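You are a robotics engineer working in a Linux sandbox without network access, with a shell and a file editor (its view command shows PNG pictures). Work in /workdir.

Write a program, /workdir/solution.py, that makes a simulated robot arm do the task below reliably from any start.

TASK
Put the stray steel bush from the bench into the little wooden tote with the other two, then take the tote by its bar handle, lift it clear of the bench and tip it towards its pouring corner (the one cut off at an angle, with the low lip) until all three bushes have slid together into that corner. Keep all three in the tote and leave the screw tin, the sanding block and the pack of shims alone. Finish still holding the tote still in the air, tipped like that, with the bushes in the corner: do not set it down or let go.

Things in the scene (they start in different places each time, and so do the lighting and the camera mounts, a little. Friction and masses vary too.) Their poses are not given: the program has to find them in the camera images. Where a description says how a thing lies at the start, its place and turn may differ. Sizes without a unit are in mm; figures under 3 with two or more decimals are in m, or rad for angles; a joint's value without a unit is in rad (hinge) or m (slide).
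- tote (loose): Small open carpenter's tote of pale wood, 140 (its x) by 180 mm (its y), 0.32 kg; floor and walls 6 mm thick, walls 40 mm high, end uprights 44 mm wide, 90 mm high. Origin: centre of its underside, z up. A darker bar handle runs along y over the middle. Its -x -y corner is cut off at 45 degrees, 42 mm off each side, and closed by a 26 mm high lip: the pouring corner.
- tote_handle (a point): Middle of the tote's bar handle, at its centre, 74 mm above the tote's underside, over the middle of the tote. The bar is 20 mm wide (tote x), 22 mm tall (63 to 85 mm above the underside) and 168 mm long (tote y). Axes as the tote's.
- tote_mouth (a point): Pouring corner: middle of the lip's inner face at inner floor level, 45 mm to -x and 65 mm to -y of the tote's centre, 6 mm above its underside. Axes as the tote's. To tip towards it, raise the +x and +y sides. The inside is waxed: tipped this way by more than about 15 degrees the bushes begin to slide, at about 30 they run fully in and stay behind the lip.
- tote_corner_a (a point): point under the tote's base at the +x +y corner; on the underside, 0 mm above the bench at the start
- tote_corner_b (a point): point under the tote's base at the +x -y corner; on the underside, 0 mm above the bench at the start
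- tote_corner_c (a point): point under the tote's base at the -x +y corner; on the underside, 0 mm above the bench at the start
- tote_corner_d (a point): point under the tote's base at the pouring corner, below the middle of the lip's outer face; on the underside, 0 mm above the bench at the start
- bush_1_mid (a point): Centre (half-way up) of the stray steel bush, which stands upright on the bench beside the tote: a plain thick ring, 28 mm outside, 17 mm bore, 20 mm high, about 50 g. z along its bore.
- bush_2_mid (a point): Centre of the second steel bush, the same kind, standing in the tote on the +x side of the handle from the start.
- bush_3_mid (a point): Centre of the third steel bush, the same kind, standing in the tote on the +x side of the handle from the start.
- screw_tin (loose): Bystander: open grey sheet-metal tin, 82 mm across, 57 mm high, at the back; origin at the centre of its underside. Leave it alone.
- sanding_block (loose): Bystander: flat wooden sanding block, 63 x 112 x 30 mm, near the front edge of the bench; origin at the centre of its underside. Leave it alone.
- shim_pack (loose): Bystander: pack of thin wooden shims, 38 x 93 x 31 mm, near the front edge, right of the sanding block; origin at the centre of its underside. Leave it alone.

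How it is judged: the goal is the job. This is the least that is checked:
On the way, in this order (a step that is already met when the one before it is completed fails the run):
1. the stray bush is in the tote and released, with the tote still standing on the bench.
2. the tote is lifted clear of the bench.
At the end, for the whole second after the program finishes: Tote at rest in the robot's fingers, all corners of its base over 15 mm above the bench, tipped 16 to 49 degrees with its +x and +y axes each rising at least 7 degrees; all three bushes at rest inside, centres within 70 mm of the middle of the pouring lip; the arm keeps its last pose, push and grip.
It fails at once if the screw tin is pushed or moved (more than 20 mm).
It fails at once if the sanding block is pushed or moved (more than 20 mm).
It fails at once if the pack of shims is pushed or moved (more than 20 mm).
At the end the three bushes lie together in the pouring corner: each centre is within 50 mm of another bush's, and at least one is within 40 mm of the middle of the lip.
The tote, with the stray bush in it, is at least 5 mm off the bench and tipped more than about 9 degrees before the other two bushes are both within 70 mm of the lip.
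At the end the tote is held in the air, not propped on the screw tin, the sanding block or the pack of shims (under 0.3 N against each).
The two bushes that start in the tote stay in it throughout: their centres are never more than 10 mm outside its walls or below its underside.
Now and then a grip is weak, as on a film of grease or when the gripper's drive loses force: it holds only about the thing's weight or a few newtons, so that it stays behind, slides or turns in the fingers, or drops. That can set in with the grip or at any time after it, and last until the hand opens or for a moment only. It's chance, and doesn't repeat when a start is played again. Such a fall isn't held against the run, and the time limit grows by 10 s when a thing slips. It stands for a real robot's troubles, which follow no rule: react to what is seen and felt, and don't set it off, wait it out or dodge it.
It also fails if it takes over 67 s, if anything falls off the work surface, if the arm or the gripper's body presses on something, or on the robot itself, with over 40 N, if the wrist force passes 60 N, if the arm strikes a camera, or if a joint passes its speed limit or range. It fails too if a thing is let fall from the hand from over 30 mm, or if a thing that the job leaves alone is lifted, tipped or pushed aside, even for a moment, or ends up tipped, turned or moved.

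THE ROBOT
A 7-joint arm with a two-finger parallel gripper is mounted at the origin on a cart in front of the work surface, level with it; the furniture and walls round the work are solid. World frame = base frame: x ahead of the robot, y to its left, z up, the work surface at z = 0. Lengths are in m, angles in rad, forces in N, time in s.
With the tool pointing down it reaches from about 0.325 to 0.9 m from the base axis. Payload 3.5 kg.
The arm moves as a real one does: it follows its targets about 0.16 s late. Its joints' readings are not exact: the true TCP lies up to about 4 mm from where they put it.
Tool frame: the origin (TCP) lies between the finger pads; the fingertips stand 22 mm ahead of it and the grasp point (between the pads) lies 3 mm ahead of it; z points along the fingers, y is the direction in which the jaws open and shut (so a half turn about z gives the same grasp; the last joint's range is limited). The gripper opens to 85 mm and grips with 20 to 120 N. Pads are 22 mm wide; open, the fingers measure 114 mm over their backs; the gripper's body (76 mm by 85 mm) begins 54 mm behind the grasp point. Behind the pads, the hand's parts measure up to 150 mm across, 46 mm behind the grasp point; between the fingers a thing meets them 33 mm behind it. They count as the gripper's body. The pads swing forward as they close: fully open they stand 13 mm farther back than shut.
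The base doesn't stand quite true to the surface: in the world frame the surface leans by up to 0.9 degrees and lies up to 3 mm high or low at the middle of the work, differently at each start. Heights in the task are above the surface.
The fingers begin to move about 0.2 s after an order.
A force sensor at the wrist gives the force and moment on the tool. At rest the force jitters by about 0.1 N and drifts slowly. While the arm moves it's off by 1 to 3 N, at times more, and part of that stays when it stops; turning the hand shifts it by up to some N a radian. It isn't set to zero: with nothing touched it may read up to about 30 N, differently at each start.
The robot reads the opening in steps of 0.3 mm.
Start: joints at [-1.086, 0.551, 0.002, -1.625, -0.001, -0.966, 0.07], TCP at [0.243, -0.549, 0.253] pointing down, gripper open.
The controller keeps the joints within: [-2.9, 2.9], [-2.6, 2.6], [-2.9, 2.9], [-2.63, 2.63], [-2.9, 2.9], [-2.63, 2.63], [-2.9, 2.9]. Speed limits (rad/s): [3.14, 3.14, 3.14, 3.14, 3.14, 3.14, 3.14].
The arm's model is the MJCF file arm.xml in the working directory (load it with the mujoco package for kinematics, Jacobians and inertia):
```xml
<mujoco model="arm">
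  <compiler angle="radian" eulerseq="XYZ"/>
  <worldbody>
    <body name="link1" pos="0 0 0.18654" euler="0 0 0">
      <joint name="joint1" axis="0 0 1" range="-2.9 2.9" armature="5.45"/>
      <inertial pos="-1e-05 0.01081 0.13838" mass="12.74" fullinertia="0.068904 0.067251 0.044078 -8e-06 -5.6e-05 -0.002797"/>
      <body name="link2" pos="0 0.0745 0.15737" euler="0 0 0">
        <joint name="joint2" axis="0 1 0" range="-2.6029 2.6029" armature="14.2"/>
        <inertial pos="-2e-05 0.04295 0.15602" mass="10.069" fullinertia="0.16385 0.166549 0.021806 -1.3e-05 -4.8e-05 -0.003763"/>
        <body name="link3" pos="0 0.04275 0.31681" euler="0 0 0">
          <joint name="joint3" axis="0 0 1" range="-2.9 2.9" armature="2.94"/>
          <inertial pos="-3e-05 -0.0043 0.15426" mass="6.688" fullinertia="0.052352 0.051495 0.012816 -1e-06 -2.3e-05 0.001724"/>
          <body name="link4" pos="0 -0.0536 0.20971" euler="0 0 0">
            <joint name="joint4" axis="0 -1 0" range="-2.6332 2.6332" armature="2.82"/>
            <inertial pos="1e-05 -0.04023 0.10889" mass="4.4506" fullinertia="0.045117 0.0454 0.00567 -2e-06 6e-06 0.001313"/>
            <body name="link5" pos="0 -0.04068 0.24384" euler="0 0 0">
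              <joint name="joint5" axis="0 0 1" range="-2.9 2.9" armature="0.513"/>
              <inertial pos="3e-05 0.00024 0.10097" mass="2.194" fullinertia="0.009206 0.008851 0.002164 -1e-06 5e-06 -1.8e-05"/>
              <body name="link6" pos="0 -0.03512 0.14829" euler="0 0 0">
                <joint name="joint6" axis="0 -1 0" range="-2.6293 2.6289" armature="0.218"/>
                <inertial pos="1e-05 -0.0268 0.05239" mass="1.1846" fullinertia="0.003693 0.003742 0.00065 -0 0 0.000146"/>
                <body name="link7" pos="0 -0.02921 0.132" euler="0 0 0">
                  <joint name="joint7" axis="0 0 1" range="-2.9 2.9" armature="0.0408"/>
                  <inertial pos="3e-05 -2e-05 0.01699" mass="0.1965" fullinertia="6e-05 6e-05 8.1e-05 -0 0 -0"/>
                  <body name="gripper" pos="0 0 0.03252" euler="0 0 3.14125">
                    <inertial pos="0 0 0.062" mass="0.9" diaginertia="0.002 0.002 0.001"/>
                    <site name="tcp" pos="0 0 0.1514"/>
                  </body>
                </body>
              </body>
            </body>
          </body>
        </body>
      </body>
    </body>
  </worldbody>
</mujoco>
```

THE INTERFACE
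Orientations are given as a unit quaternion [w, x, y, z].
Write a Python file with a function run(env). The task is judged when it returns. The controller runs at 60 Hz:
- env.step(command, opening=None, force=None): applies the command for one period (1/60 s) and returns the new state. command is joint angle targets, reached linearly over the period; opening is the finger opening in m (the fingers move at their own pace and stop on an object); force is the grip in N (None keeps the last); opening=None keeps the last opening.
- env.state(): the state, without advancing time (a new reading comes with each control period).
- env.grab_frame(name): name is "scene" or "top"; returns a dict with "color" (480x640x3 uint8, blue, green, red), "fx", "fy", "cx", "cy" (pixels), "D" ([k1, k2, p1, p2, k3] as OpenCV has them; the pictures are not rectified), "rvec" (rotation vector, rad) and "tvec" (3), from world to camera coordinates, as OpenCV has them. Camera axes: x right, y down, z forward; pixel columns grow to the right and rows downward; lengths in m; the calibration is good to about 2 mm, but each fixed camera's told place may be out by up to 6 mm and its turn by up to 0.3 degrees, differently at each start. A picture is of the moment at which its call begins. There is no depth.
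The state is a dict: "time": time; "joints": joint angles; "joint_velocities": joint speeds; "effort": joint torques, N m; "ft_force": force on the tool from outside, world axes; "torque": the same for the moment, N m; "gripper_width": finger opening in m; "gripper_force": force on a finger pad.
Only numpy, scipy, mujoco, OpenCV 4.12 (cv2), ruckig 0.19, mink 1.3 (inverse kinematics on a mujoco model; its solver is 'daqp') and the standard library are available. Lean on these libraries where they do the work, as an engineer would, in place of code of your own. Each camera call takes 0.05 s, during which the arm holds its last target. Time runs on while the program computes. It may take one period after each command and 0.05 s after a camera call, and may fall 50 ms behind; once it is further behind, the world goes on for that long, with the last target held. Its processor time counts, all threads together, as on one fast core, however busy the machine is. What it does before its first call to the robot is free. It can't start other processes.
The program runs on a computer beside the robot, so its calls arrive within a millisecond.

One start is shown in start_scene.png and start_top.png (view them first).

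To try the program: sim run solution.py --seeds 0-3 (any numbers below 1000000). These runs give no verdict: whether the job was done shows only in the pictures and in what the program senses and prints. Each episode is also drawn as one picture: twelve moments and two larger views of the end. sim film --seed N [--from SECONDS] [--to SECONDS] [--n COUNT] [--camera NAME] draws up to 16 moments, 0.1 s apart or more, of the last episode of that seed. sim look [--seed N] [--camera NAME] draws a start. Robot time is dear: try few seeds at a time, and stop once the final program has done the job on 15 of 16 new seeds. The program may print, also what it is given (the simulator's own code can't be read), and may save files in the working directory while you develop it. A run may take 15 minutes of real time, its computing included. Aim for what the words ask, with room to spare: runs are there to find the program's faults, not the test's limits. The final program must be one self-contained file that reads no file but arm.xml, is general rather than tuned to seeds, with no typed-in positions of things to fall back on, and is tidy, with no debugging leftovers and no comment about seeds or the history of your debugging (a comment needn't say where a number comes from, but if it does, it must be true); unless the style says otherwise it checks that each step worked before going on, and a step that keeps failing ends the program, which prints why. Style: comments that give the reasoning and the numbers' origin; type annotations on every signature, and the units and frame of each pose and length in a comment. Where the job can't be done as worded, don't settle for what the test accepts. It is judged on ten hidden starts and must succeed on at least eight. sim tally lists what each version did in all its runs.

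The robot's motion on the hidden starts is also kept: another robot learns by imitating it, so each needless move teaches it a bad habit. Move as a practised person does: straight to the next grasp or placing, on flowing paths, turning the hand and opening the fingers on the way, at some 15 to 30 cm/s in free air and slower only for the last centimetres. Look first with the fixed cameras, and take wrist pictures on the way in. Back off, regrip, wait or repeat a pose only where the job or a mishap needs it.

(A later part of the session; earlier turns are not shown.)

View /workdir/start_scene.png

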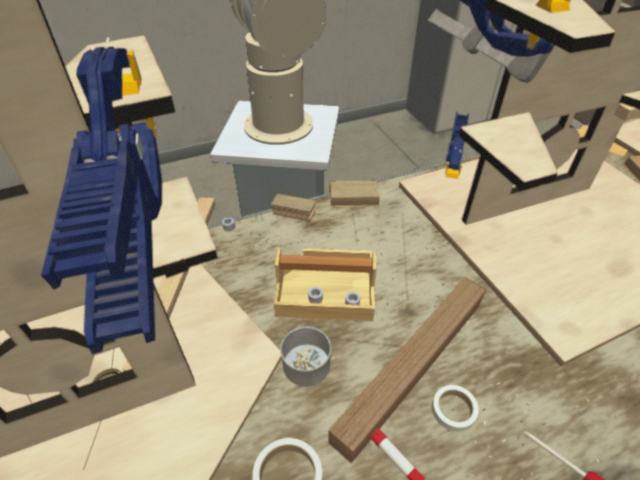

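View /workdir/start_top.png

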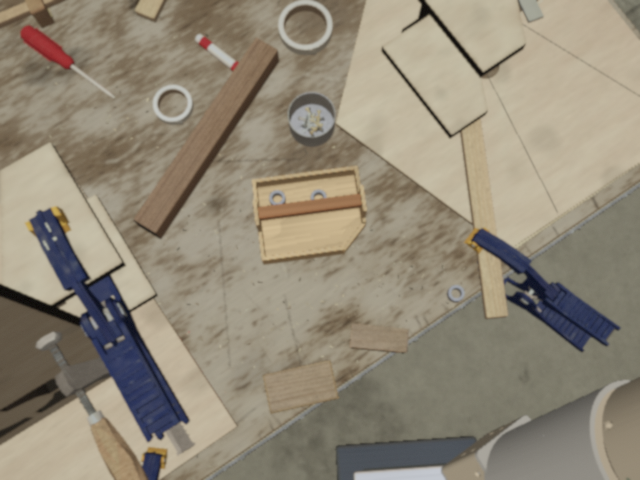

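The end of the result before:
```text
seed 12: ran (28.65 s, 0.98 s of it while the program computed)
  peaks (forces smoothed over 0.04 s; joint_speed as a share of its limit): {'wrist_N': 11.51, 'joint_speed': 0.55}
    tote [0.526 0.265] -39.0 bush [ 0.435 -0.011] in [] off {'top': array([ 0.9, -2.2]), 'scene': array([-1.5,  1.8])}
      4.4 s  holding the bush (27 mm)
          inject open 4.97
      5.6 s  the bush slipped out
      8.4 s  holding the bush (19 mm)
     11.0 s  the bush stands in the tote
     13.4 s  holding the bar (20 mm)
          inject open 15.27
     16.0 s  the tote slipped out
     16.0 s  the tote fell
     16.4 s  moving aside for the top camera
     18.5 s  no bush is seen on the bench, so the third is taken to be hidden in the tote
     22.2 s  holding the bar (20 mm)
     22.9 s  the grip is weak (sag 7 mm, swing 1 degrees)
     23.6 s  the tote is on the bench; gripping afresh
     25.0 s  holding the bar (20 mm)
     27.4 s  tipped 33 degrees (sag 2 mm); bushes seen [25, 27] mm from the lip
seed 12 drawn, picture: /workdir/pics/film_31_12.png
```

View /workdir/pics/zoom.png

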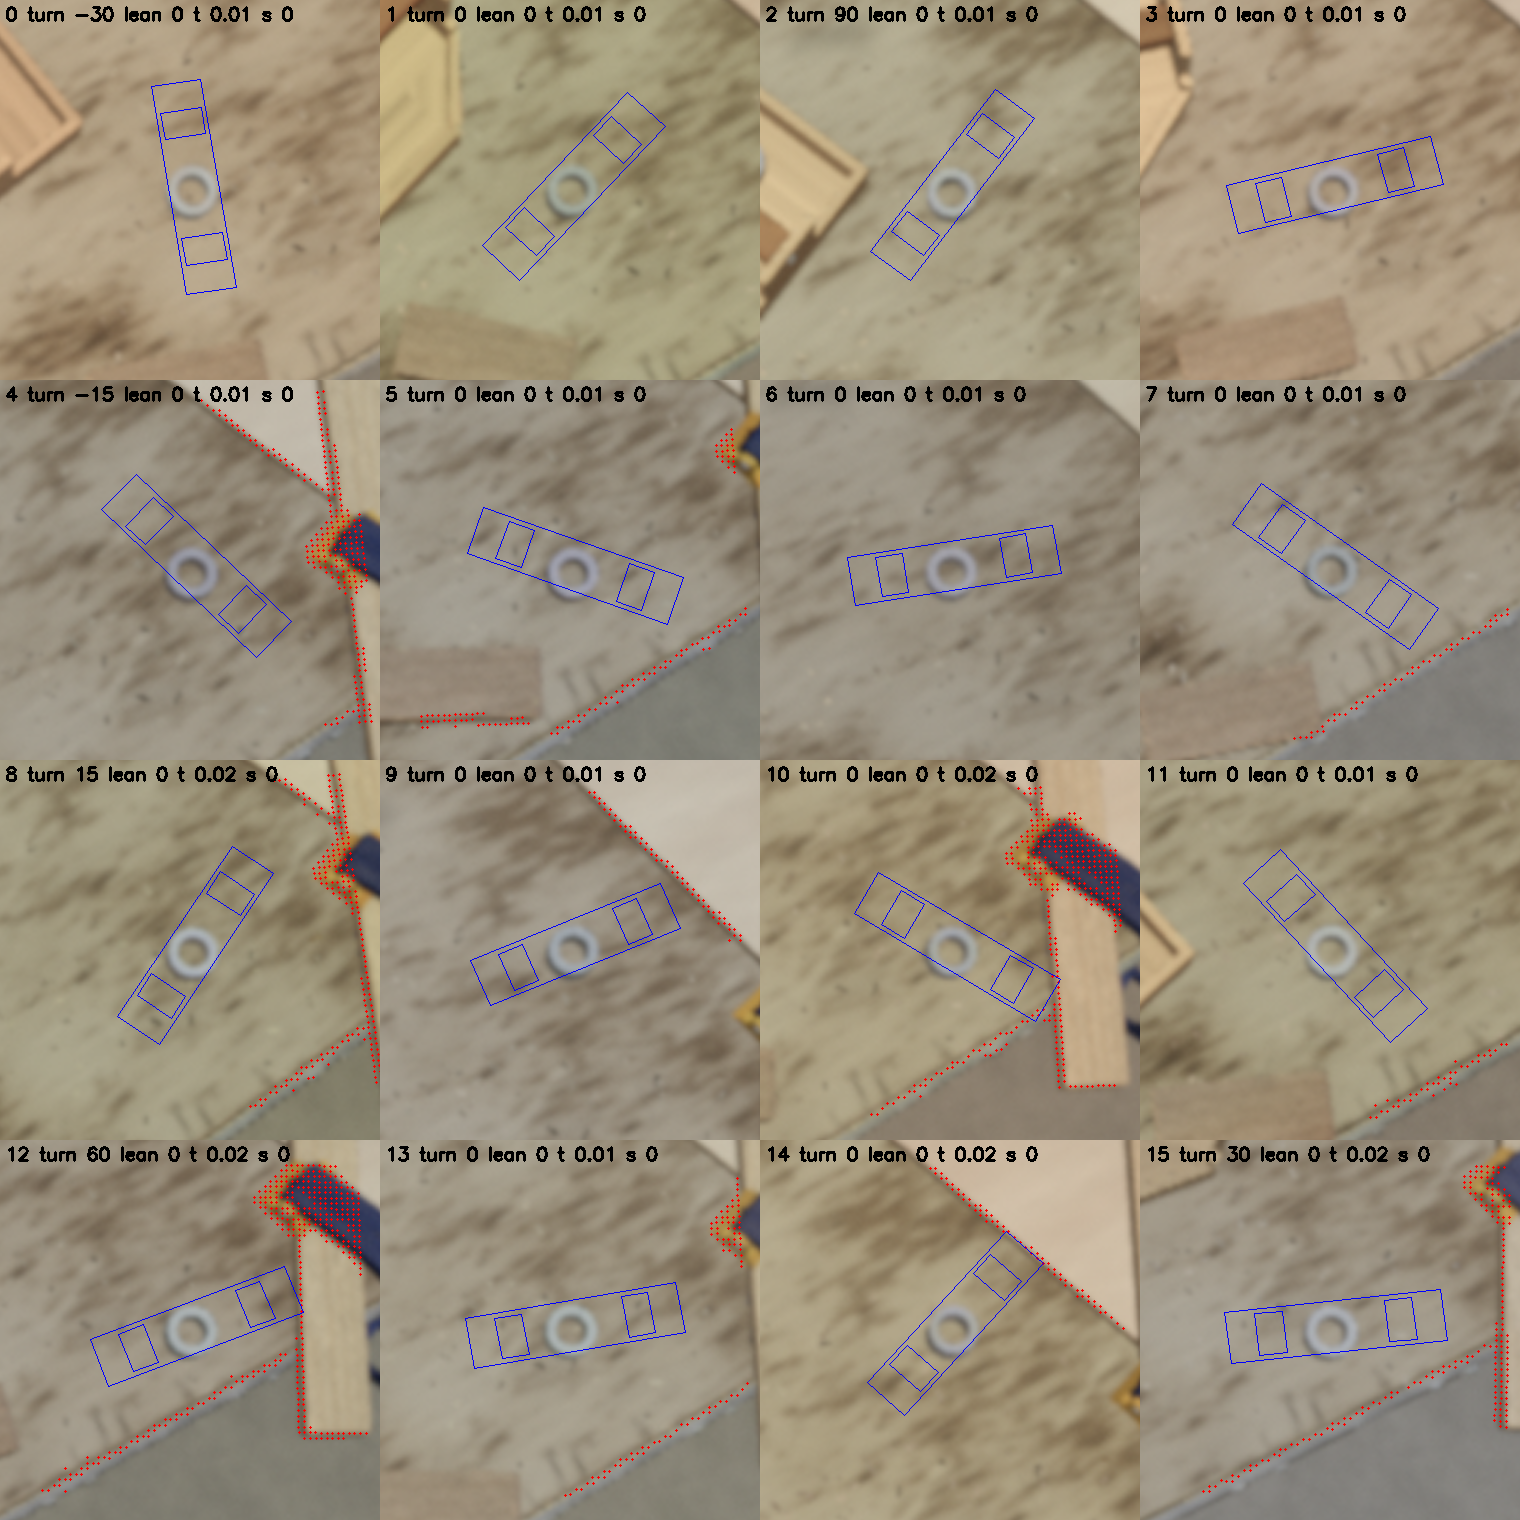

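View /workdir/pics/film_31_12.png

```bash
cd /workdir; sed -n '/^# Motion/,$p' solution.py | head -c 29500
```

```bash
cd /workdir; sed -n '/def watch_held_tote/,$p' solution.py; awk 'length>120{print FILENAME": "FNR": "length}' solution.py; wc solution.py; sim tally
```

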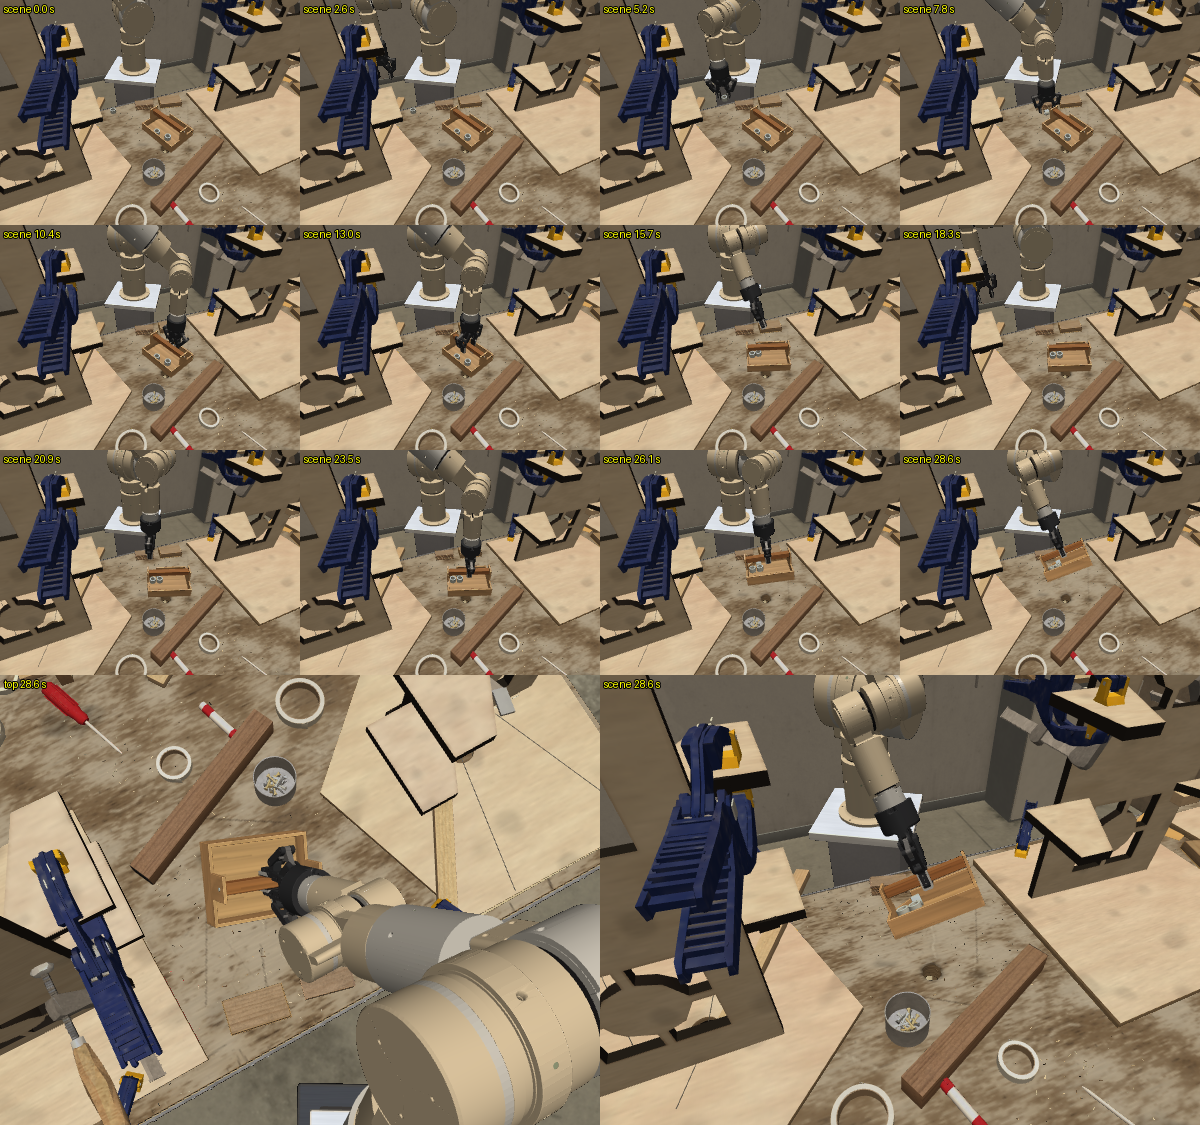

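```text
# Motion. A hand pose is (x, y, z, tilt_x, tilt_y, yaw, joint_3, joint_5): the TCP's position
# (m); a tilt about a level axis (rotation vector, rad), applied to the downward-pointing hand
# whose tool x axis has the heading yaw (rad), the jaws moving across that heading; and the
# angles (rad) towards which the arm's spare freedom is used.
# ------------------------------------------------------------------------------------------
PERIOD, LAG = 1 / 60, 0.16  # s; the control period, and how late the arm follows
CRUISE = 0.27  # m/s
SIDEWAYS_ACCELERATION, ACCELERATION = 1.8, 0.6  # m/s^2 across and along a path
JOINT_SPEED = 1.7  # rad/s, a little over half the limit
CONTACT = 12.0  # N of upward force that count as a touch; the sensor is off by 1 to 3 N in motion
RAMP = 0.35  # s to get up to speed
PATH_WEIGHTS = np.array([1, 1, 1, 0.2, 0.2, 0.1])  # m of path per m of travel and per rad of turning
TOOL_DOWN = np.diag([1.0, -1.0, -1.0, 1.0])  # between the tool frame and the hand's (z up the wrist)
# The elbow and the wrist's motor stick out to the arm's left, where tall work overhangs the bench.
# In the working posture the elbow is swung out to the right and the motor trails behind.
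WORKING_POSTURE = (1.1, -1.1)
# For pouring, the elbow swings with the tilt, so that joint 5 needn't whip round as the wrist
# straightens.
POURING_POSTURE = (0.6, 0.0)
# In the working posture joint 7 is in mid-range when the yaw is this far (rad) left of the bearing.
EASY_YAW = 1.2


def hand_transform(pose: Array) -> Array:
    """Transform of the hand (origin at the TCP, z up the wrist) at a hand pose."""
    return transform(pose[:3], (pose[3], pose[4], 0)) @ transform((0, 0, 0), (0, 0, pose[5]))


def upright(position: Sequence[float], yaw: float) -> Array:
    """The hand pose that points straight down at a TCP position (m) and yaw (rad)."""
    return np.array([*position, 0, 0, yaw, *WORKING_POSTURE])


def raised(pose: Array, height: float) -> Array:
    """A hand pose moved up by a height (m)."""
    return np.r_[pose[:2], pose[2] + height, pose[3:]]


def bearing(position: Array) -> float:
    """Heading (rad) from the base to a position (m)."""
    return float(np.arctan2(position[1], position[0]))


def nearest_turn(angle: float, target: float, period: float = np.pi) -> float:
    """The angle plus whole periods that is nearest the target (all rad)."""
    return angle + period * round((target - angle) / period)


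def curve(corners: Sequence[Array], count: int) -> tuple[Array, float]:
    """Evenly spaced hand poses on a curve that rounds off the corners, and their spacing (m).

    The curve touches the middle of each inner leg.
    """
    degree = min(2, len(corners) - 1)
    knots = np.r_[[0] * degree, np.linspace(0, 1, len(corners) - degree + 1), [1] * degree]
    spline, fine = BSpline(knots, np.array(corners), degree), np.linspace(0, 1, 500)
    arc = np.r_[0, np.cumsum(np.linalg.norm(np.diff(spline(fine)[:, :6], axis=0) * PATH_WEIGHTS, axis=1) + 1e-9)]
    return spline(np.interp(np.linspace(0, arc[-1], count), arc, fine)), arc[-1] / (count - 1)


def schedule(path: Array, joints: Array, spacing: float, speed: float, creep: tuple[float, float]) -> Array:
    """Times (s) at which to pass a path's poses: at `speed` (m/s), but slower in bends, where a joint
    would be fast, and over a last stretch of `creep` (length in m, speed in m/s)."""
    bend = np.linalg.norm(np.diff(path[:, :6] * PATH_WEIGHTS, 2, axis=0), axis=1) / spacing ** 2
    to_go = np.arange(len(path) - 1)[::-1] * spacing
    speeds = np.min([np.full(len(to_go), speed),
                     np.sqrt(SIDEWAYS_ACCELERATION / (np.r_[bend, 0] + 1e-6)),
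                     JOINT_SPEED * spacing / (np.abs(np.diff(joints, axis=0)).max(1) + 1e-9),
                     np.where(to_go < creep[0], creep[1], speed)], axis=0)
    # Each slow place also slows its neighbours, so that the speed changes gradually.
    speeds = np.sqrt((speeds ** 2 + 2 * ACCELERATION * np.abs(to_go[:, None] - to_go)).min(1))
    return np.r_[0, np.cumsum(spacing / speeds)]


class Robot:
    """Arm and gripper, driven by hand poses."""

    def __init__(self, env: Any) -> None:
        self.env = env
        model = mujoco.MjModel.from_xml_path("arm.xml")
        self.arm = mink.Configuration(model)
        self.tool_task = mink.FrameTask("tcp", "site", position_cost=1.0, orientation_cost=0.3)
        self.posture_task = mink.PostureTask(model, cost=[0, 0, 0.002, 0, 0.002, 0, 0])
        self.limits = [mink.ConfigurationLimit(model, min_distance_from_limits=0.03)]
        self.state = env.state()
        self.joints = np.array(self.state["joints"])  # the last command, as is self.pose
        hand = self.hand()
        self.pose = np.r_[hand[:3, 3], np.cross((0, 0, 1), hand[:3, 2])[:2], yaw_of(hand), self.joints[[2, 4]]]
        self.trail = deque([self.pose], maxlen=round(LAG / PERIOD) + 1)  # the arm is now at the oldest
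        self.recent = deque([self.state], maxlen=3)  # for medians that ignore single-sample spikes
        self.grip_force = 0.0  # N, as last ordered

    @property
    def width(self) -> float:
        """Opening of the fingers (m)."""
        return self.state["gripper_width"]

    @property
    def push(self) -> float:
        """Upward force on the tool (N, with the sensor's offset)."""
        return float(np.median([state["ft_force"][2] for state in self.recent]))

    def empty(self) -> bool:
        """Whether the fingers have closed well past the thinnest thing they take, which is 20 mm."""
        return self.width < 0.012

    def slipping(self) -> bool:
        """Whether the fingers are empty or press with under half the force ordered."""
        return self.empty() or np.median([state["gripper_force"] for state in self.recent]) < self.grip_force / 2

    def hand(self) -> Array:
        """The hand's transform by the joints' readings."""
        self.arm.update(self.state["joints"])
        return self.arm.get_transform_frame_to_world("tcp", "site").as_matrix() @ TOOL_DOWN

    def solve(self, path: Array) -> Array:
        """Joint angles (rad) along a path of close hand poses that begins at the last command."""
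        self.arm.update(self.joints)
        joints = [self.joints]
        for pose in path[1:]:
            self.tool_task.set_target(mink.SE3.from_matrix(hand_transform(pose) @ TOOL_DOWN))
            self.posture_task.set_target(np.array([0, 0, pose[6], 0, pose[7], 0, 0]))
            for _ in range(2):
                self.arm.integrate_inplace(mink.solve_ik(
                    self.arm, [self.tool_task, self.posture_task], 1.0, "daqp", damping=1e-5, limits=self.limits), 1.0)
            if np.linalg.norm(self.tool_task.compute_error(self.arm)[:3]) > 0.004:
                raise Failure(f"the arm can't reach {pose[:3].round(3)}")
            joints.append(self.arm.q.copy())
        return np.array(joints)

    def step(self, opening: float | None = None, force: float | None = None) -> None:
        """Command the present joint targets, and an opening (m) and a grip (N), for one period."""
        self.state = self.env.step(self.joints, opening=opening, force=force)
        self.trail.append(self.pose)
        self.recent.append(self.state)

    def hold(self, seconds: float, opening: float | None = None) -> None:
        """Keep the pose for a time (s)."""
        for _ in range(round(seconds / PERIOD)):
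            self.step(opening)

    def grip(self, force: float) -> None:
        """Close the fingers with a force (N) and wait until they have moved and stopped."""
        widths = deque([self.width], maxlen=5)
        start, self.grip_force = self.width, force
        for _ in range(round(1.2 / PERIOD)):
            self.step(0.0, force)
            widths.append(self.width)
            if self.width < start - 0.003 and np.ptp(widths) < 0.0005:
                return

    def move(self, corners: Sequence[Array], speed: float = CRUISE, creep: tuple[float, float] = (0.0, CRUISE),
             opening: float | None = None, until: Callable[[], bool] = lambda: False) -> bool:
        """Follow the curve through the corners (see `schedule`); brake and give False once `until` holds."""
        path, spacing = curve([self.pose, *corners], 70)
        joints = self.solve(path)
        times = schedule(path, joints, spacing, speed, creep)
        track = CubicSpline(times, np.hstack([joints, path]))
        # The schedule's clock is itself started and stopped smoothly.
        clock, now, then = ruckig.Ruckig(1, PERIOD), ruckig.InputParameter(1), ruckig.OutputParameter(1)
        now.target_position, now.max_velocity = [times[-1]], [1.0]
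        now.max_acceleration, now.max_jerk = [1.5 / RAMP], [4.5 / RAMP ** 2]
        working, stopped = True, False
        while working:
            working = clock.update(now, then) == ruckig.Result.Working
            then.pass_to_input(now)
            self.joints, self.pose = np.split(track(min(then.new_position[0], times[-1])), [7])
            self.step(opening)
            if not stopped and until():
                working = stopped = True
                now.control_interface = ruckig.ControlInterface.Velocity
                now.max_acceleration, now.max_jerk = [4 / RAMP], [60 / RAMP ** 2]
        return not stopped

    def lower(self, corners: Sequence[Array], speed: float = CRUISE, creep: tuple[float, float] = (0.0, CRUISE),
              opening: float | None = None, until: Callable[[], bool] = lambda: False, limit: float = CONTACT) -> bool:
        """As `move`, but if the upward force rises by `limit` (N), go back to where it did and give False."""
        recent, touched = deque(maxlen=round(0.5 / PERIOD)), []  # only recent forces, as the offset drifts

        def stop() -> bool:
            recent.append(self.push)
            if self.push > min(recent) + limit:
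                touched.append(self.trail[0])
            return bool(touched) or until()

        arrived = self.move(corners, speed, creep, opening, stop)
        if touched:
            self.move([raised(touched[0], 0.001)])
        return arrived


# ------------------------------------------------------------------------------------------
# The job
# ------------------------------------------------------------------------------------------
TRIES = 4  # for each step
# Grips (N). The loaded tote weighs under 5 N; from about 80 N up it buzzes between the pads.
BUSH_GRIP, BAR_GRIP = 35.0, 45.0
# TCP height (m) over what a bush stands on. The fingertips stay 8 mm up, which covers the error
# in the bench's height and keeps the gripper's body above the bar when the bush is set down.
BUSH_GRASP = FINGERTIP + 0.008
# Ways to take a bush, as (shift along the pads in m, lean about the jaws' line in rad).
GRASP_VARIANTS = ((0.0, 0.0), (0.006, 0.0), (-0.006, 0.0), (0.006, 0.2), (-0.006, -0.2))
# Where the bush goes, in x (m, tote frame): in the empty half, as far from the wall as the finger
# links are from the bar, about 10 mm.
SPOT_X = -0.040
BAR_GRASP = 0.074  # m, TCP height over the tote's underside: the middle of the bar
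TIP = np.radians(34)  # the bushes run fully in at about 30 degrees; 49 is the limit
STEEP_TIP = np.radians(42)  # for a bush that sticks
LIFT = 0.065  # m under the lowest corner: above the screw tin (57 mm), the tallest bystander
# How far right (rad) of straight back at the base the pouring corner may point. The wrist
# follows the tilt: this keeps it in the gap between the tall work on either side, and lets the
# scene camera see over the raised wall into the corner.
POUR_HEADINGS = (np.radians(22), np.radians(38))
POUR_RADIUS = 0.55  # m from the base at least; nearer in, the tilt would fold the elbow to its stop
IN_CORNER = 0.065  # m from the middle of the lip: the second in a row along a wall is at 53 mm, a third at 81


class Job:
    """The task's steps, and what is known of the scene."""

    def __init__(self, env: Any) -> None:
        self.robot, self.cameras = Robot(env), Cameras(env)
        self.start = self.robot.pose
        self.tote, self.first_views = self.cameras.survey()
        top, scene = self.first_views["top"], self.first_views["scene"]
        self.stray: Array | None = find_standing_bush(top, scene, self.tote)  # (x, y; m) while on the bench
        self.first_tote, self.first_stray = self.tote, self.stray
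        self.first_things = [(BUSH, transform((*self.stray, 0))), (TOTE, self.tote)]
        self.blocks = find_blocks([top, scene], self.tote)
        self.in_tote: list[Array] = []  # (x, y; m, tote frame); only a mishap puts one in the stray's way

    def say(self, text: str) -> None:
        """Print a line of the log."""
        print(f"{self.robot.state['time']:5.1f} s  {text}")

    def run(self) -> None:
        """Do the steps in order, repeating one that fails."""
        bush_tries = tote_tries = 0
        while True:
            if self.stray is not None:
                bush_tries += 1
                if bush_tries > TRIES:
                    raise Failure(f"the bush wasn't got into the tote in {TRIES} tries")
                self.put_bush_in_tote(bush_tries)
            else:
                tote_tries += 1
                if tote_tries > TRIES:
                    raise Failure(f"the tote wasn't held tipped in {TRIES} tries")
                if self.lift_and_tip():
                    return

    # ---- ways about the tote ----

    def leaning_right(self, pose: Array) -> Array:
        """A hand pose that, if left of the tote's middle, leans its wrist right, away from the overhang.

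        The lean (12 degrees at most) grows with height, as the fingers come out from beside the bar.
        """
        ahead = self.tote[:2, 3] / np.linalg.norm(self.tote[:2, 3])
        left = ahead[0] * pose[1] - ahead[1] * pose[0]  # m from the line between base and tote
        lean = np.radians(12) * np.clip(left / 0.035, 0, 1) * np.clip((pose[2] - 0.07) / 0.06, 0, 1)
        return np.r_[pose[:3], lean * ahead, pose[5:]]

    def way_up(self, height: float) -> list[Array]:
        """Corners that take the hand straight up out of what is round it to a TCP height (m)."""
        here = self.robot.pose
        rise = height - here[2]
        return [raised(here, rise / 2), self.leaning_right(raised(here, rise))] if rise > 0.02 else []

    def way_to(self, target: Array, height: float) -> list[Array]:
        """Corners of a way that comes down on a hand pose, from a TCP height (m) unless already over it."""
        here = self.robot.pose
        if np.linalg.norm(here[:2] - target[:2]) < 0.012 and abs(here[5] - target[5]) < 0.2:
            return [raised(target, max(here[2] - target[2], 0) / 2), target]
        return [*self.way_up(height), raised(target, height - target[2]), raised(target, 0.005), target]

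    # ---- the bush ----

    def free_spot(self) -> Array:
        """Hand pose that stands a bush in the tote, jaws along the bar, clear of the other bushes."""
        def room(y: float) -> float:
            gaps = [np.linalg.norm(np.maximum(np.abs(bush - (SPOT_X, y)) - (0.011, 0.030), 0)) for bush in self.in_tote]
            return min([*gaps, BUSH_RADIUS + 0.005]) - 0.1 * abs(y)

        y = max(np.arange(-0.02, 0.021, 0.01), key=room)
        # The bench's lean (0.9 degrees) makes up to 4 mm between the two places; the arm is stiff,
        # so that much air is left under the bush.
        position = apply(self.tote, np.array([SPOT_X, y, FLOOR_TOP + BUSH_GRASP + 0.004]))
        easy = bearing(position) + EASY_YAW
        yaw = nearest_turn(yaw_of(self.tote), np.clip(self.robot.pose[5], easy - 1.0, easy + 1.0))
        return upright(position, yaw)

    def bush_grasp(self, yaw: float, attempt: int) -> tuple[Array, float]:
        """Grasp of the stray bush as near a yaw (rad) as the room round it allows, and that room (m).

        For a bush that has fallen against something, the hand can also shift along the pads or lean.
        """
        easy = bearing(self.stray) + EASY_YAW
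        # After two misses, jaws turned a quarter make up for an error along the pads.
        wanted = np.pi / 2 if attempt > 2 else 0.0
        poses, costs = [], []  # a cost is the room (m) that an option has to gain to be worth it
        for turn, (shift, lean) in itertools.product(np.radians(np.arange(-90, 91, 15)), GRASP_VARIANTS):
            if abs(yaw + turn - easy) < 2.4:  # rad, within joint 7's range
                pose = upright((*self.stray, BUSH_GRASP), yaw + turn)
                along_pads = np.array([np.cos(pose[5]), np.sin(pose[5])])
                pose[:2] += along_pads * (shift + np.tan(lean) * (BUSH_GRASP - BUSH_HEIGHT / 2))
                pose[3:5] = -lean * along_pads[1], lean * along_pads[0]
                poses.append(pose)
                costs.append(0.002 * abs(abs(turn) - wanted) + 1.5 * abs(shift) + 0.03 * abs(lean))
        hands = np.array([hand_transform(pose) for pose in poses])
        points = apply(hands, OPEN_HAND.edge_points[OPEN_HAND.edge_points[:, 2] < 0.06][::3])
        to_blocks, to_tote = clearance(points, self.blocks), clearance(points, [(TOTE, self.tote)])
        clutter = find_clutter(self.first_views["top"], self.first_things, self.stray)
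        to_clutter = OPEN_HAND.distance(apply(np.linalg.inv(hands), clutter)).min(1, initial=1.0)
        # Room beyond 15 mm gains nothing; room from a bystander counts double.
        best = np.argmax(np.minimum([to_blocks, to_tote, to_clutter], 0.015).T @ (2, 1, 1) - costs)
        if to_blocks[best] < -0.003:
            raise Failure("the bush can't be taken without touching the shims or the sanding block")
        return poses[best], min(to_blocks[best], to_tote[best])

    def carry_path(self, grasp: Array, spot: Array) -> list[Array]:
        """Corners of the lowest arch from a grasp to the spot that clears the tote and the blocks."""
        points = np.vstack([SHUT_HAND.edge_points[::6], BUSH.edge_points[::3] - (0, 0, BUSH_GRASP)])
        for steep, height in itertools.product((False, True), (0.08, 0.11, 0.14)):
            corners = [raised(grasp, height / 2)] * steep + [
                raised(grasp, height), self.leaning_right(raised(spot, height)), raised(spot, height / 5), spot]
            path, _ = curve([grasp, *corners], 40)
            gaps = clearance(apply(np.array([hand_transform(pose) for pose in path]), points),
                             [(TOTE, self.tote), *self.blocks])
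            from_ends = np.minimum(*(np.linalg.norm(path[:, :2] - end[:2], axis=1) for end in (grasp, spot)))
            if np.all((gaps > 0.015) | (gaps > from_ends + 0.007) | (from_ends < 0.001)):
                break
        return corners

    def put_bush_in_tote(self, attempt: int) -> None:
        """One try at moving the stray bush; afterwards `stray` is None or its new place."""
        robot = self.robot
        spot = self.free_spot()
        grasp, room = self.bush_grasp(spot[5], attempt)
        carry = self.carry_path(grasp, spot)
        # With less room than the cameras' error, come down slowly enough to stop on a touch.
        robot.lower(self.way_to(grasp, 0.18), creep=(0.012, 0.06) if room > 0.008 else (0.04, 0.015), opening=OPEN)
        if robot.pose[2] > grasp[2] + 0.006:
            return self.recover("the hand met something on its way down to the bush")
        robot.grip(BUSH_GRIP)
        if robot.empty():
            return self.recover("the fingers closed on nothing")
        self.say(f"holding the bush ({robot.width * 1000:.0f} mm)")

        # If the grip weakens at lift-off the bush is best put back; later, best got into the tote.
        def losing_it() -> bool:
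            return robot.empty() or (robot.slipping() and robot.pose[2] < 0.07
                                     and np.linalg.norm(robot.pose[:2] - grasp[:2]) < 0.015)

        arrived = robot.lower(carry, creep=(0.015, 0.05), until=losing_it)
        if robot.empty():
            return self.recover("the bush slipped out")
        if not arrived and np.linalg.norm(robot.pose[:2] - spot[:2]) > 0.03:
            robot.lower([raised(grasp, robot.pose[2] - grasp[2]), raised(grasp, 0.008)],
                        creep=(0.015, 0.04), until=robot.empty)
            return self.recover("the carry was broken off for a weak grip or a touch")
        self.settle_bush(spot)

        robot.hold(LAG, opening=0.044)  # 8 mm either side of the bush; the fingers move just after this
        if robot.empty():
            return self.recover("the bush slipped out")
        self.follow_tote(self.cameras.look("scene"))  # in case it was nudged
        robot.hold(0.1)
        self.stray = None
        self.say("the bush stands in the tote")

    def settle_bush(self, spot: Array) -> None:
        """If the bush stopped on the wall or the bar, short of the spot, move over and go on down."""
        robot = self.robot
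        for _ in range(TRIES):
            # A bush that has slid down the pads touches the floor up to 12 mm early.
            if robot.pose[2] < spot[2] + 0.012 or robot.empty():
                return
            on_wall = robot.pose[2] < spot[2] + WALL_TOP
            self.say(f"the bush met the tote's {'wall' if on_wall else 'bar'}; moving over")
            spot = np.r_[spot[:3] + self.tote[:3, 0] * (0.006 if on_wall else -0.006), spot[3:]]
            robot.lower([raised(robot.pose, 0.01), raised(spot, robot.pose[2] + 0.01 - spot[2]), spot],
                        speed=0.03, until=robot.empty)
        raise Failure("the bush won't go down into the tote")

    # ---- after a mishap ----

    def follow_tote(self, scene: View) -> bool:
        """Update the standing tote's transform, if it is seen near its last place."""
        pose, fit = fit_tote(scene, self.tote, STANDING_SEARCH)
        if fit > STANDING_FIT:
            self.tote = pose
        return fit > STANDING_FIT

    def fallen_bush(self, name: str, view: View) -> Array | None:
        """Place (x, y; m) of a bush that the named camera's view shows on the bench."""
        first = self.first_views[name]
        bare = first.without(self.first_things)
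        place = find_fallen_bush(view, bare, [(OPEN_HAND, self.robot.hand()), (TOTE, self.tote)], self.tote)
        first_place = find_fallen_bush(first, bare, [], self.tote)
        if place is None or first_place is None:
            return place
        # The camera was trued at the tote; its error at the bush's first place is known too.
        span = np.linalg.norm(self.first_tote[:2, 3] - first_place)
        return place + (self.first_stray - first_place) * max(1 - np.linalg.norm(place - first_place) / span, 0)

    def account_for_bushes(self, views: dict[str, View]) -> bool:
        """Find all three bushes in the tote, or else one on the bench."""
        self.in_tote = find_bushes_in_tote(list(views.values()), self.tote, (OPEN_HAND, self.robot.hand()))
        self.stray = None
        for name, view in views.items():
            if len(self.in_tote) < 3 and self.stray is None:
                self.stray = self.fallen_bush(name, view)
        return len(self.in_tote) >= 3 or self.stray is not None

    def recover(self, reason: str, bush_loose: bool = True) -> None:
        """Let go, and find the tote again and, if one may be loose, the bushes.

        The scene camera can mostly do that under the hand; only if not does the arm move aside.
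        """
        robot = self.robot
        self.say(reason)
        robot.hold(0.4, opening=OPEN)  # for the fingers to open and what fell to come to rest
        if bush_loose and robot.pose[2] < 0.1:
            robot.move([self.leaning_right(raised(robot.pose, 0.11 - robot.pose[2]))])  # out of the line of sight
            robot.hold(LAG)
        scene = self.cameras.look("scene")
        if self.follow_tote(scene) and (not bush_loose or self.account_for_bushes({"scene": scene})):
            return
        self.say("moving aside for the top camera")
        # Half-way back to the start the arm is out of that camera's view of the work.
        place = (self.start[:2] + self.tote[:2, 3]) / 2
        robot.move([*self.way_up(0.18), upright((*place, 0.2), robot.pose[5] + bearing(place) - bearing(robot.pose))])
        robot.hold(LAG)
        self.tote, views = self.cameras.survey()
        if not self.account_for_bushes(views):
            if len(self.in_tote) < 2:
                raise Failure("bushes are missing from the tote and none is seen on the bench")
            self.say("no bush is seen on the bench, so the third is taken to be hidden in the tote")

    # ---- the tote ----

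    def tipped(self, grasp: Array, angle: float, turn: float) -> Array:
        """Hand pose that holds the tote over its place, turned (rad) about the vertical, tipped by an
        angle (rad) towards its corner, and with its lowest corner LIFT above the bench."""
        level = transform((0, 0, 0), (0, 0, yaw_of(self.tote) + turn))
        axis = apply(level, np.array([1.0, -1.0, 0.0])) / np.sqrt(2)
        tote = transform((0, 0, 0), angle * axis) @ level
        share = min(angle / TIP, 1)
        outwards = 1 + share * max(POUR_RADIUS / np.linalg.norm(grasp[:2]) - 1, 0)
        tote[:3, 3] = *grasp[:2] * outwards, LIFT - apply(tote, at_height(OUTER, 0))[:, 2].min()
        posture = grasp[6:] + (np.array(POURING_POSTURE) - grasp[6:]) * share
        return np.r_[apply(tote, np.array([0, 0, BAR_GRASP])), angle * axis[:2], grasp[5] + turn, posture]

    def lift_and_tip(self) -> bool:
        """One try at taking the tote and tipping it; True if it ends held with the bushes in the corner."""
        robot = self.robot
        back = bearing(self.tote[:3, 3]) + np.pi
        heading = nearest_turn(yaw_of(self.tote) + 1.25 * np.pi - back, 0, 2 * np.pi)
        turn = np.clip(heading, *POUR_HEADINGS) - heading
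        # Of the two ways round, the one that leaves joint 7 room for the turn and the tilt.
        yaw = nearest_turn(yaw_of(self.tote) + turn + np.pi / 2, back - np.pi + EASY_YAW) - turn
        grasp = upright((*self.tote[:2, 3], BAR_GRASP), yaw)
        # At 0.135 m the fingertips are 28 mm above the bar, and can swing across it.
        way = self.way_to(grasp, 0.135 if robot.pose[2] < 0.135 else 0.17)
        arrived = robot.lower(way, speed=0.22, opening=OPEN)
        if arrived:
            robot.grip(BAR_GRIP)
        if not arrived or abs(robot.width - BAR_WIDTH) > 0.005:
            self.recover(f"the fingers missed the bar (opening {robot.width * 1000:.0f} mm)")
            return False
        self.say(f"holding the bar ({robot.width * 1000:.0f} mm)")

        # Straight up past the bystanders first; then the turn and the tilt blend in.
        pouring = self.tipped(grasp, TIP, turn)
        half_way = self.tipped(grasp, 0.4 * TIP, turn)
        half_way[5] -= 0.25 * turn
        way = [raised(grasp, 0.03), raised(grasp, LIFT + 0.015), half_way, pouring]
        # Should a bush stick: steeper, then rocked to each side of the corner and back.
        steep = self.tipped(grasp, STEEP_TIP, turn)
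        rocked = [steep + np.r_[0, 0, 0, 0, 0, side * 0.5, 0, 0] for side in (-1, 1)]
        for corners in (way, [steep], [*rocked, steep]):
            arrived = robot.move(corners, speed=0.15, until=robot.slipping)
            robot.hold(LAG + 0.2 * arrived)
            held, slip, views = self.watch_held_tote(grasp, patience=8 if arrived else 1)
            sag, swing = -slip[2, 3], Rotation.from_matrix(slip[:3, :3]).magnitude()
            # Calibration errors alone can look like several millimetres of sag; at 15 mm the pads
            # still cover most of the bar.
            if held is None or not arrived or robot.slipping() or sag > 0.015 or swing > np.radians(5):
                self.say("the tote slipped out" if robot.empty() else
                         f"the grip is weak (sag {sag * 1000:.0f} mm, swing {np.degrees(swing):.0f} degrees)")
                self.set_down(grasp, max(sag, 0.0))
                return False
            # The scene camera sees into the corner, where the bushes partly hide each other, and
            # the top camera sees the rest of the floor. So the test is that none is seen elsewhere.
            bushes = find_bushes_in_tote(views, held, (SHUT_HAND, robot.hand()))
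            distances = sorted(float(np.linalg.norm(bush - MOUTH[:2])) for bush in bushes)
            self.say(f"tipped {np.degrees(np.arccos(held[2, 2])):.0f} degrees (sag {sag * 1000:.0f} mm); "
                     f"bushes seen {[round(distance * 1000) for distance in distances]} mm from the lip")
            if all(distance < IN_CORNER for distance in distances):
                if not distances:
                    raise Failure("the tote is tipped, but no bush can be seen in it")
                return True
        raise Failure("a bush won't slide into the corner")

    def watch_held_tote(self, grasp: Array, patience: int) -> tuple[Array | None, Array, list[View]]:
        """Look at the tote taken at a grasp, up to `patience` times, until it and the bushes are still.

        Gives its transform (None if it isn't seen in the hand), the transform by which its bar has
        slipped (in the bar's own frame), and the last pictures.
        """
        robot = self.robot
        in_hand = np.linalg.inv(hand_transform(grasp)) @ self.tote
        scene = self.cameras.look("scene")
        for _ in range(patience):
            earlier, top = scene, s
```

```text
    def watch_held_tote(self, grasp: Array, patience: int) -> tuple[Array | None, Array, list[View]]:
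        """Look at the tote taken at a grasp, up to `patience` times, until it and the bushes are still.

        Gives its transform (None if it isn't seen in the hand), the transform by which its bar has
        slipped (in the bar's own frame), and the last pictures.
        """
        robot = self.robot
        in_hand = np.linalg.inv(hand_transform(grasp)) @ self.tote
        scene = self.cameras.look("scene")
        for _ in range(patience):
            earlier, top = scene, self.cameras.look("top")
            robot.hold(0.1)
            scene = self.cameras.look("scene")
            if robot.slipping() or nothing_moved(earlier, scene, robot.hand() @ in_hand, (SHUT_HAND, robot.hand())):
                break
        expected = robot.hand() @ in_hand
        pose, fit = fit_tote(scene, expected, HELD_SEARCH)
        robot.step()  # for fresh readings
        return pose if fit > HELD_FIT else None, np.linalg.inv(expected @ BAR_CENTRE) @ pose @ BAR_CENTRE, [scene, top]

    def set_down(self, grasp: Array, sag: float) -> None:
        """Stand the tote, which has sagged (m) in the fingers, back where it was taken, and let go."""
        robot = self.robot
        aloft = robot.pose[2] > grasp[2] + 0.055  # from here up it is being turned and tipped
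        if not robot.empty():
            way = [raised(grasp, LIFT + 0.03), raised(grasp, LIFT)] * bool(aloft) + [raised(grasp, sag + 0.004)]
            # If it has swung, one end lands first and the bench levels it, which takes some force.
            robot.lower(way, speed=0.15, creep=(0.02, 0.03), until=robot.empty, limit=1.5 * CONTACT)
            robot.hold(LAG)
        fell = robot.empty() and np.linalg.norm(robot.pose[3:5]) > np.radians(5)
        if fell:
            self.tote = self.tote @ transform((0, 0, 0), (0, 0, robot.pose[5] - grasp[5]))
        self.recover("the tote fell" if fell else "the tote is on the bench; gripping afresh", bush_loose=fell)


def run(env: Any) -> None:
    """Do the job, or print why it was given up."""
    try:
        Job(env).run()
    except Failure as failure:
        print(f"Stopped: {failure}")
 1019  7280 57192 solution.py
version 1, dev/cap.py: 4 runs, on seeds 0-3; peak wrist force 0 N, highest fall 0 mm, largest shift of a thing to be left alone 0 mm
version 2, dev/cap.py: 12 runs, on seeds 4-15; peak wrist force 0 N, highest fall 0 mm, largest shift of a thing to be left alone 0 mm
version 3, dev/x1.py: 1 runs, on seeds 3; peak wrist force 23 N, highest fall 2 mm, largest shift of a thing to be left alone 0 mm
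version 4, dev/logged.py: 4 runs, on seeds 0,5,11,14; peak wrist force 25 N, highest fall 3 mm, largest shift of a thing to be left alone 0 mm
version 5, dev/x2.py: 2 runs, on seeds 0,5; peak wrist force 25 N, highest fall 2 mm, largest shift of a thing to be left alone 0 mm
version 6, dev/x2.py: 2 runs, on seeds 0,5; peak wrist force 10 N, highest fall 3 mm, largest shift of a thing to be left alone 0 mm
version 7, dev/faulty.py: 1 runs, on seeds 4; peak wrist force 9 N, highest fall 2 mm, largest shift of a thing to be left alone 0 mm
version 8, dev/faulty.py: 1 runs, on seeds 9; peak wrist force 8 N, highest fall 63 mm, largest shift of a thing to be left alone 0 mm
version 9, dev/faulty.py: 1 runs, on seeds 2; peak wrist force 9 N, highest fall 41 mm, largest shift of a thing to be left alone 0 mm
version 10, dev/faulty.py: 1 runs, on seeds 14; peak wrist force 9 N, highest fall 24 mm, largest shift of a thing to be left alone 0 mm
version 11, dev/faulty.py: 1 runs, on seeds 12; peak wrist force 11 N, highest fall 62 mm, largest shift of a thing to be left alone 1 mm
version 12, dev/faulty.py: 1 runs, on seeds 12; peak wrist force 12 N, highest fall 80 mm, largest shift of a thing to be left alone 0 mm
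The program as it stands hasn't run.
```

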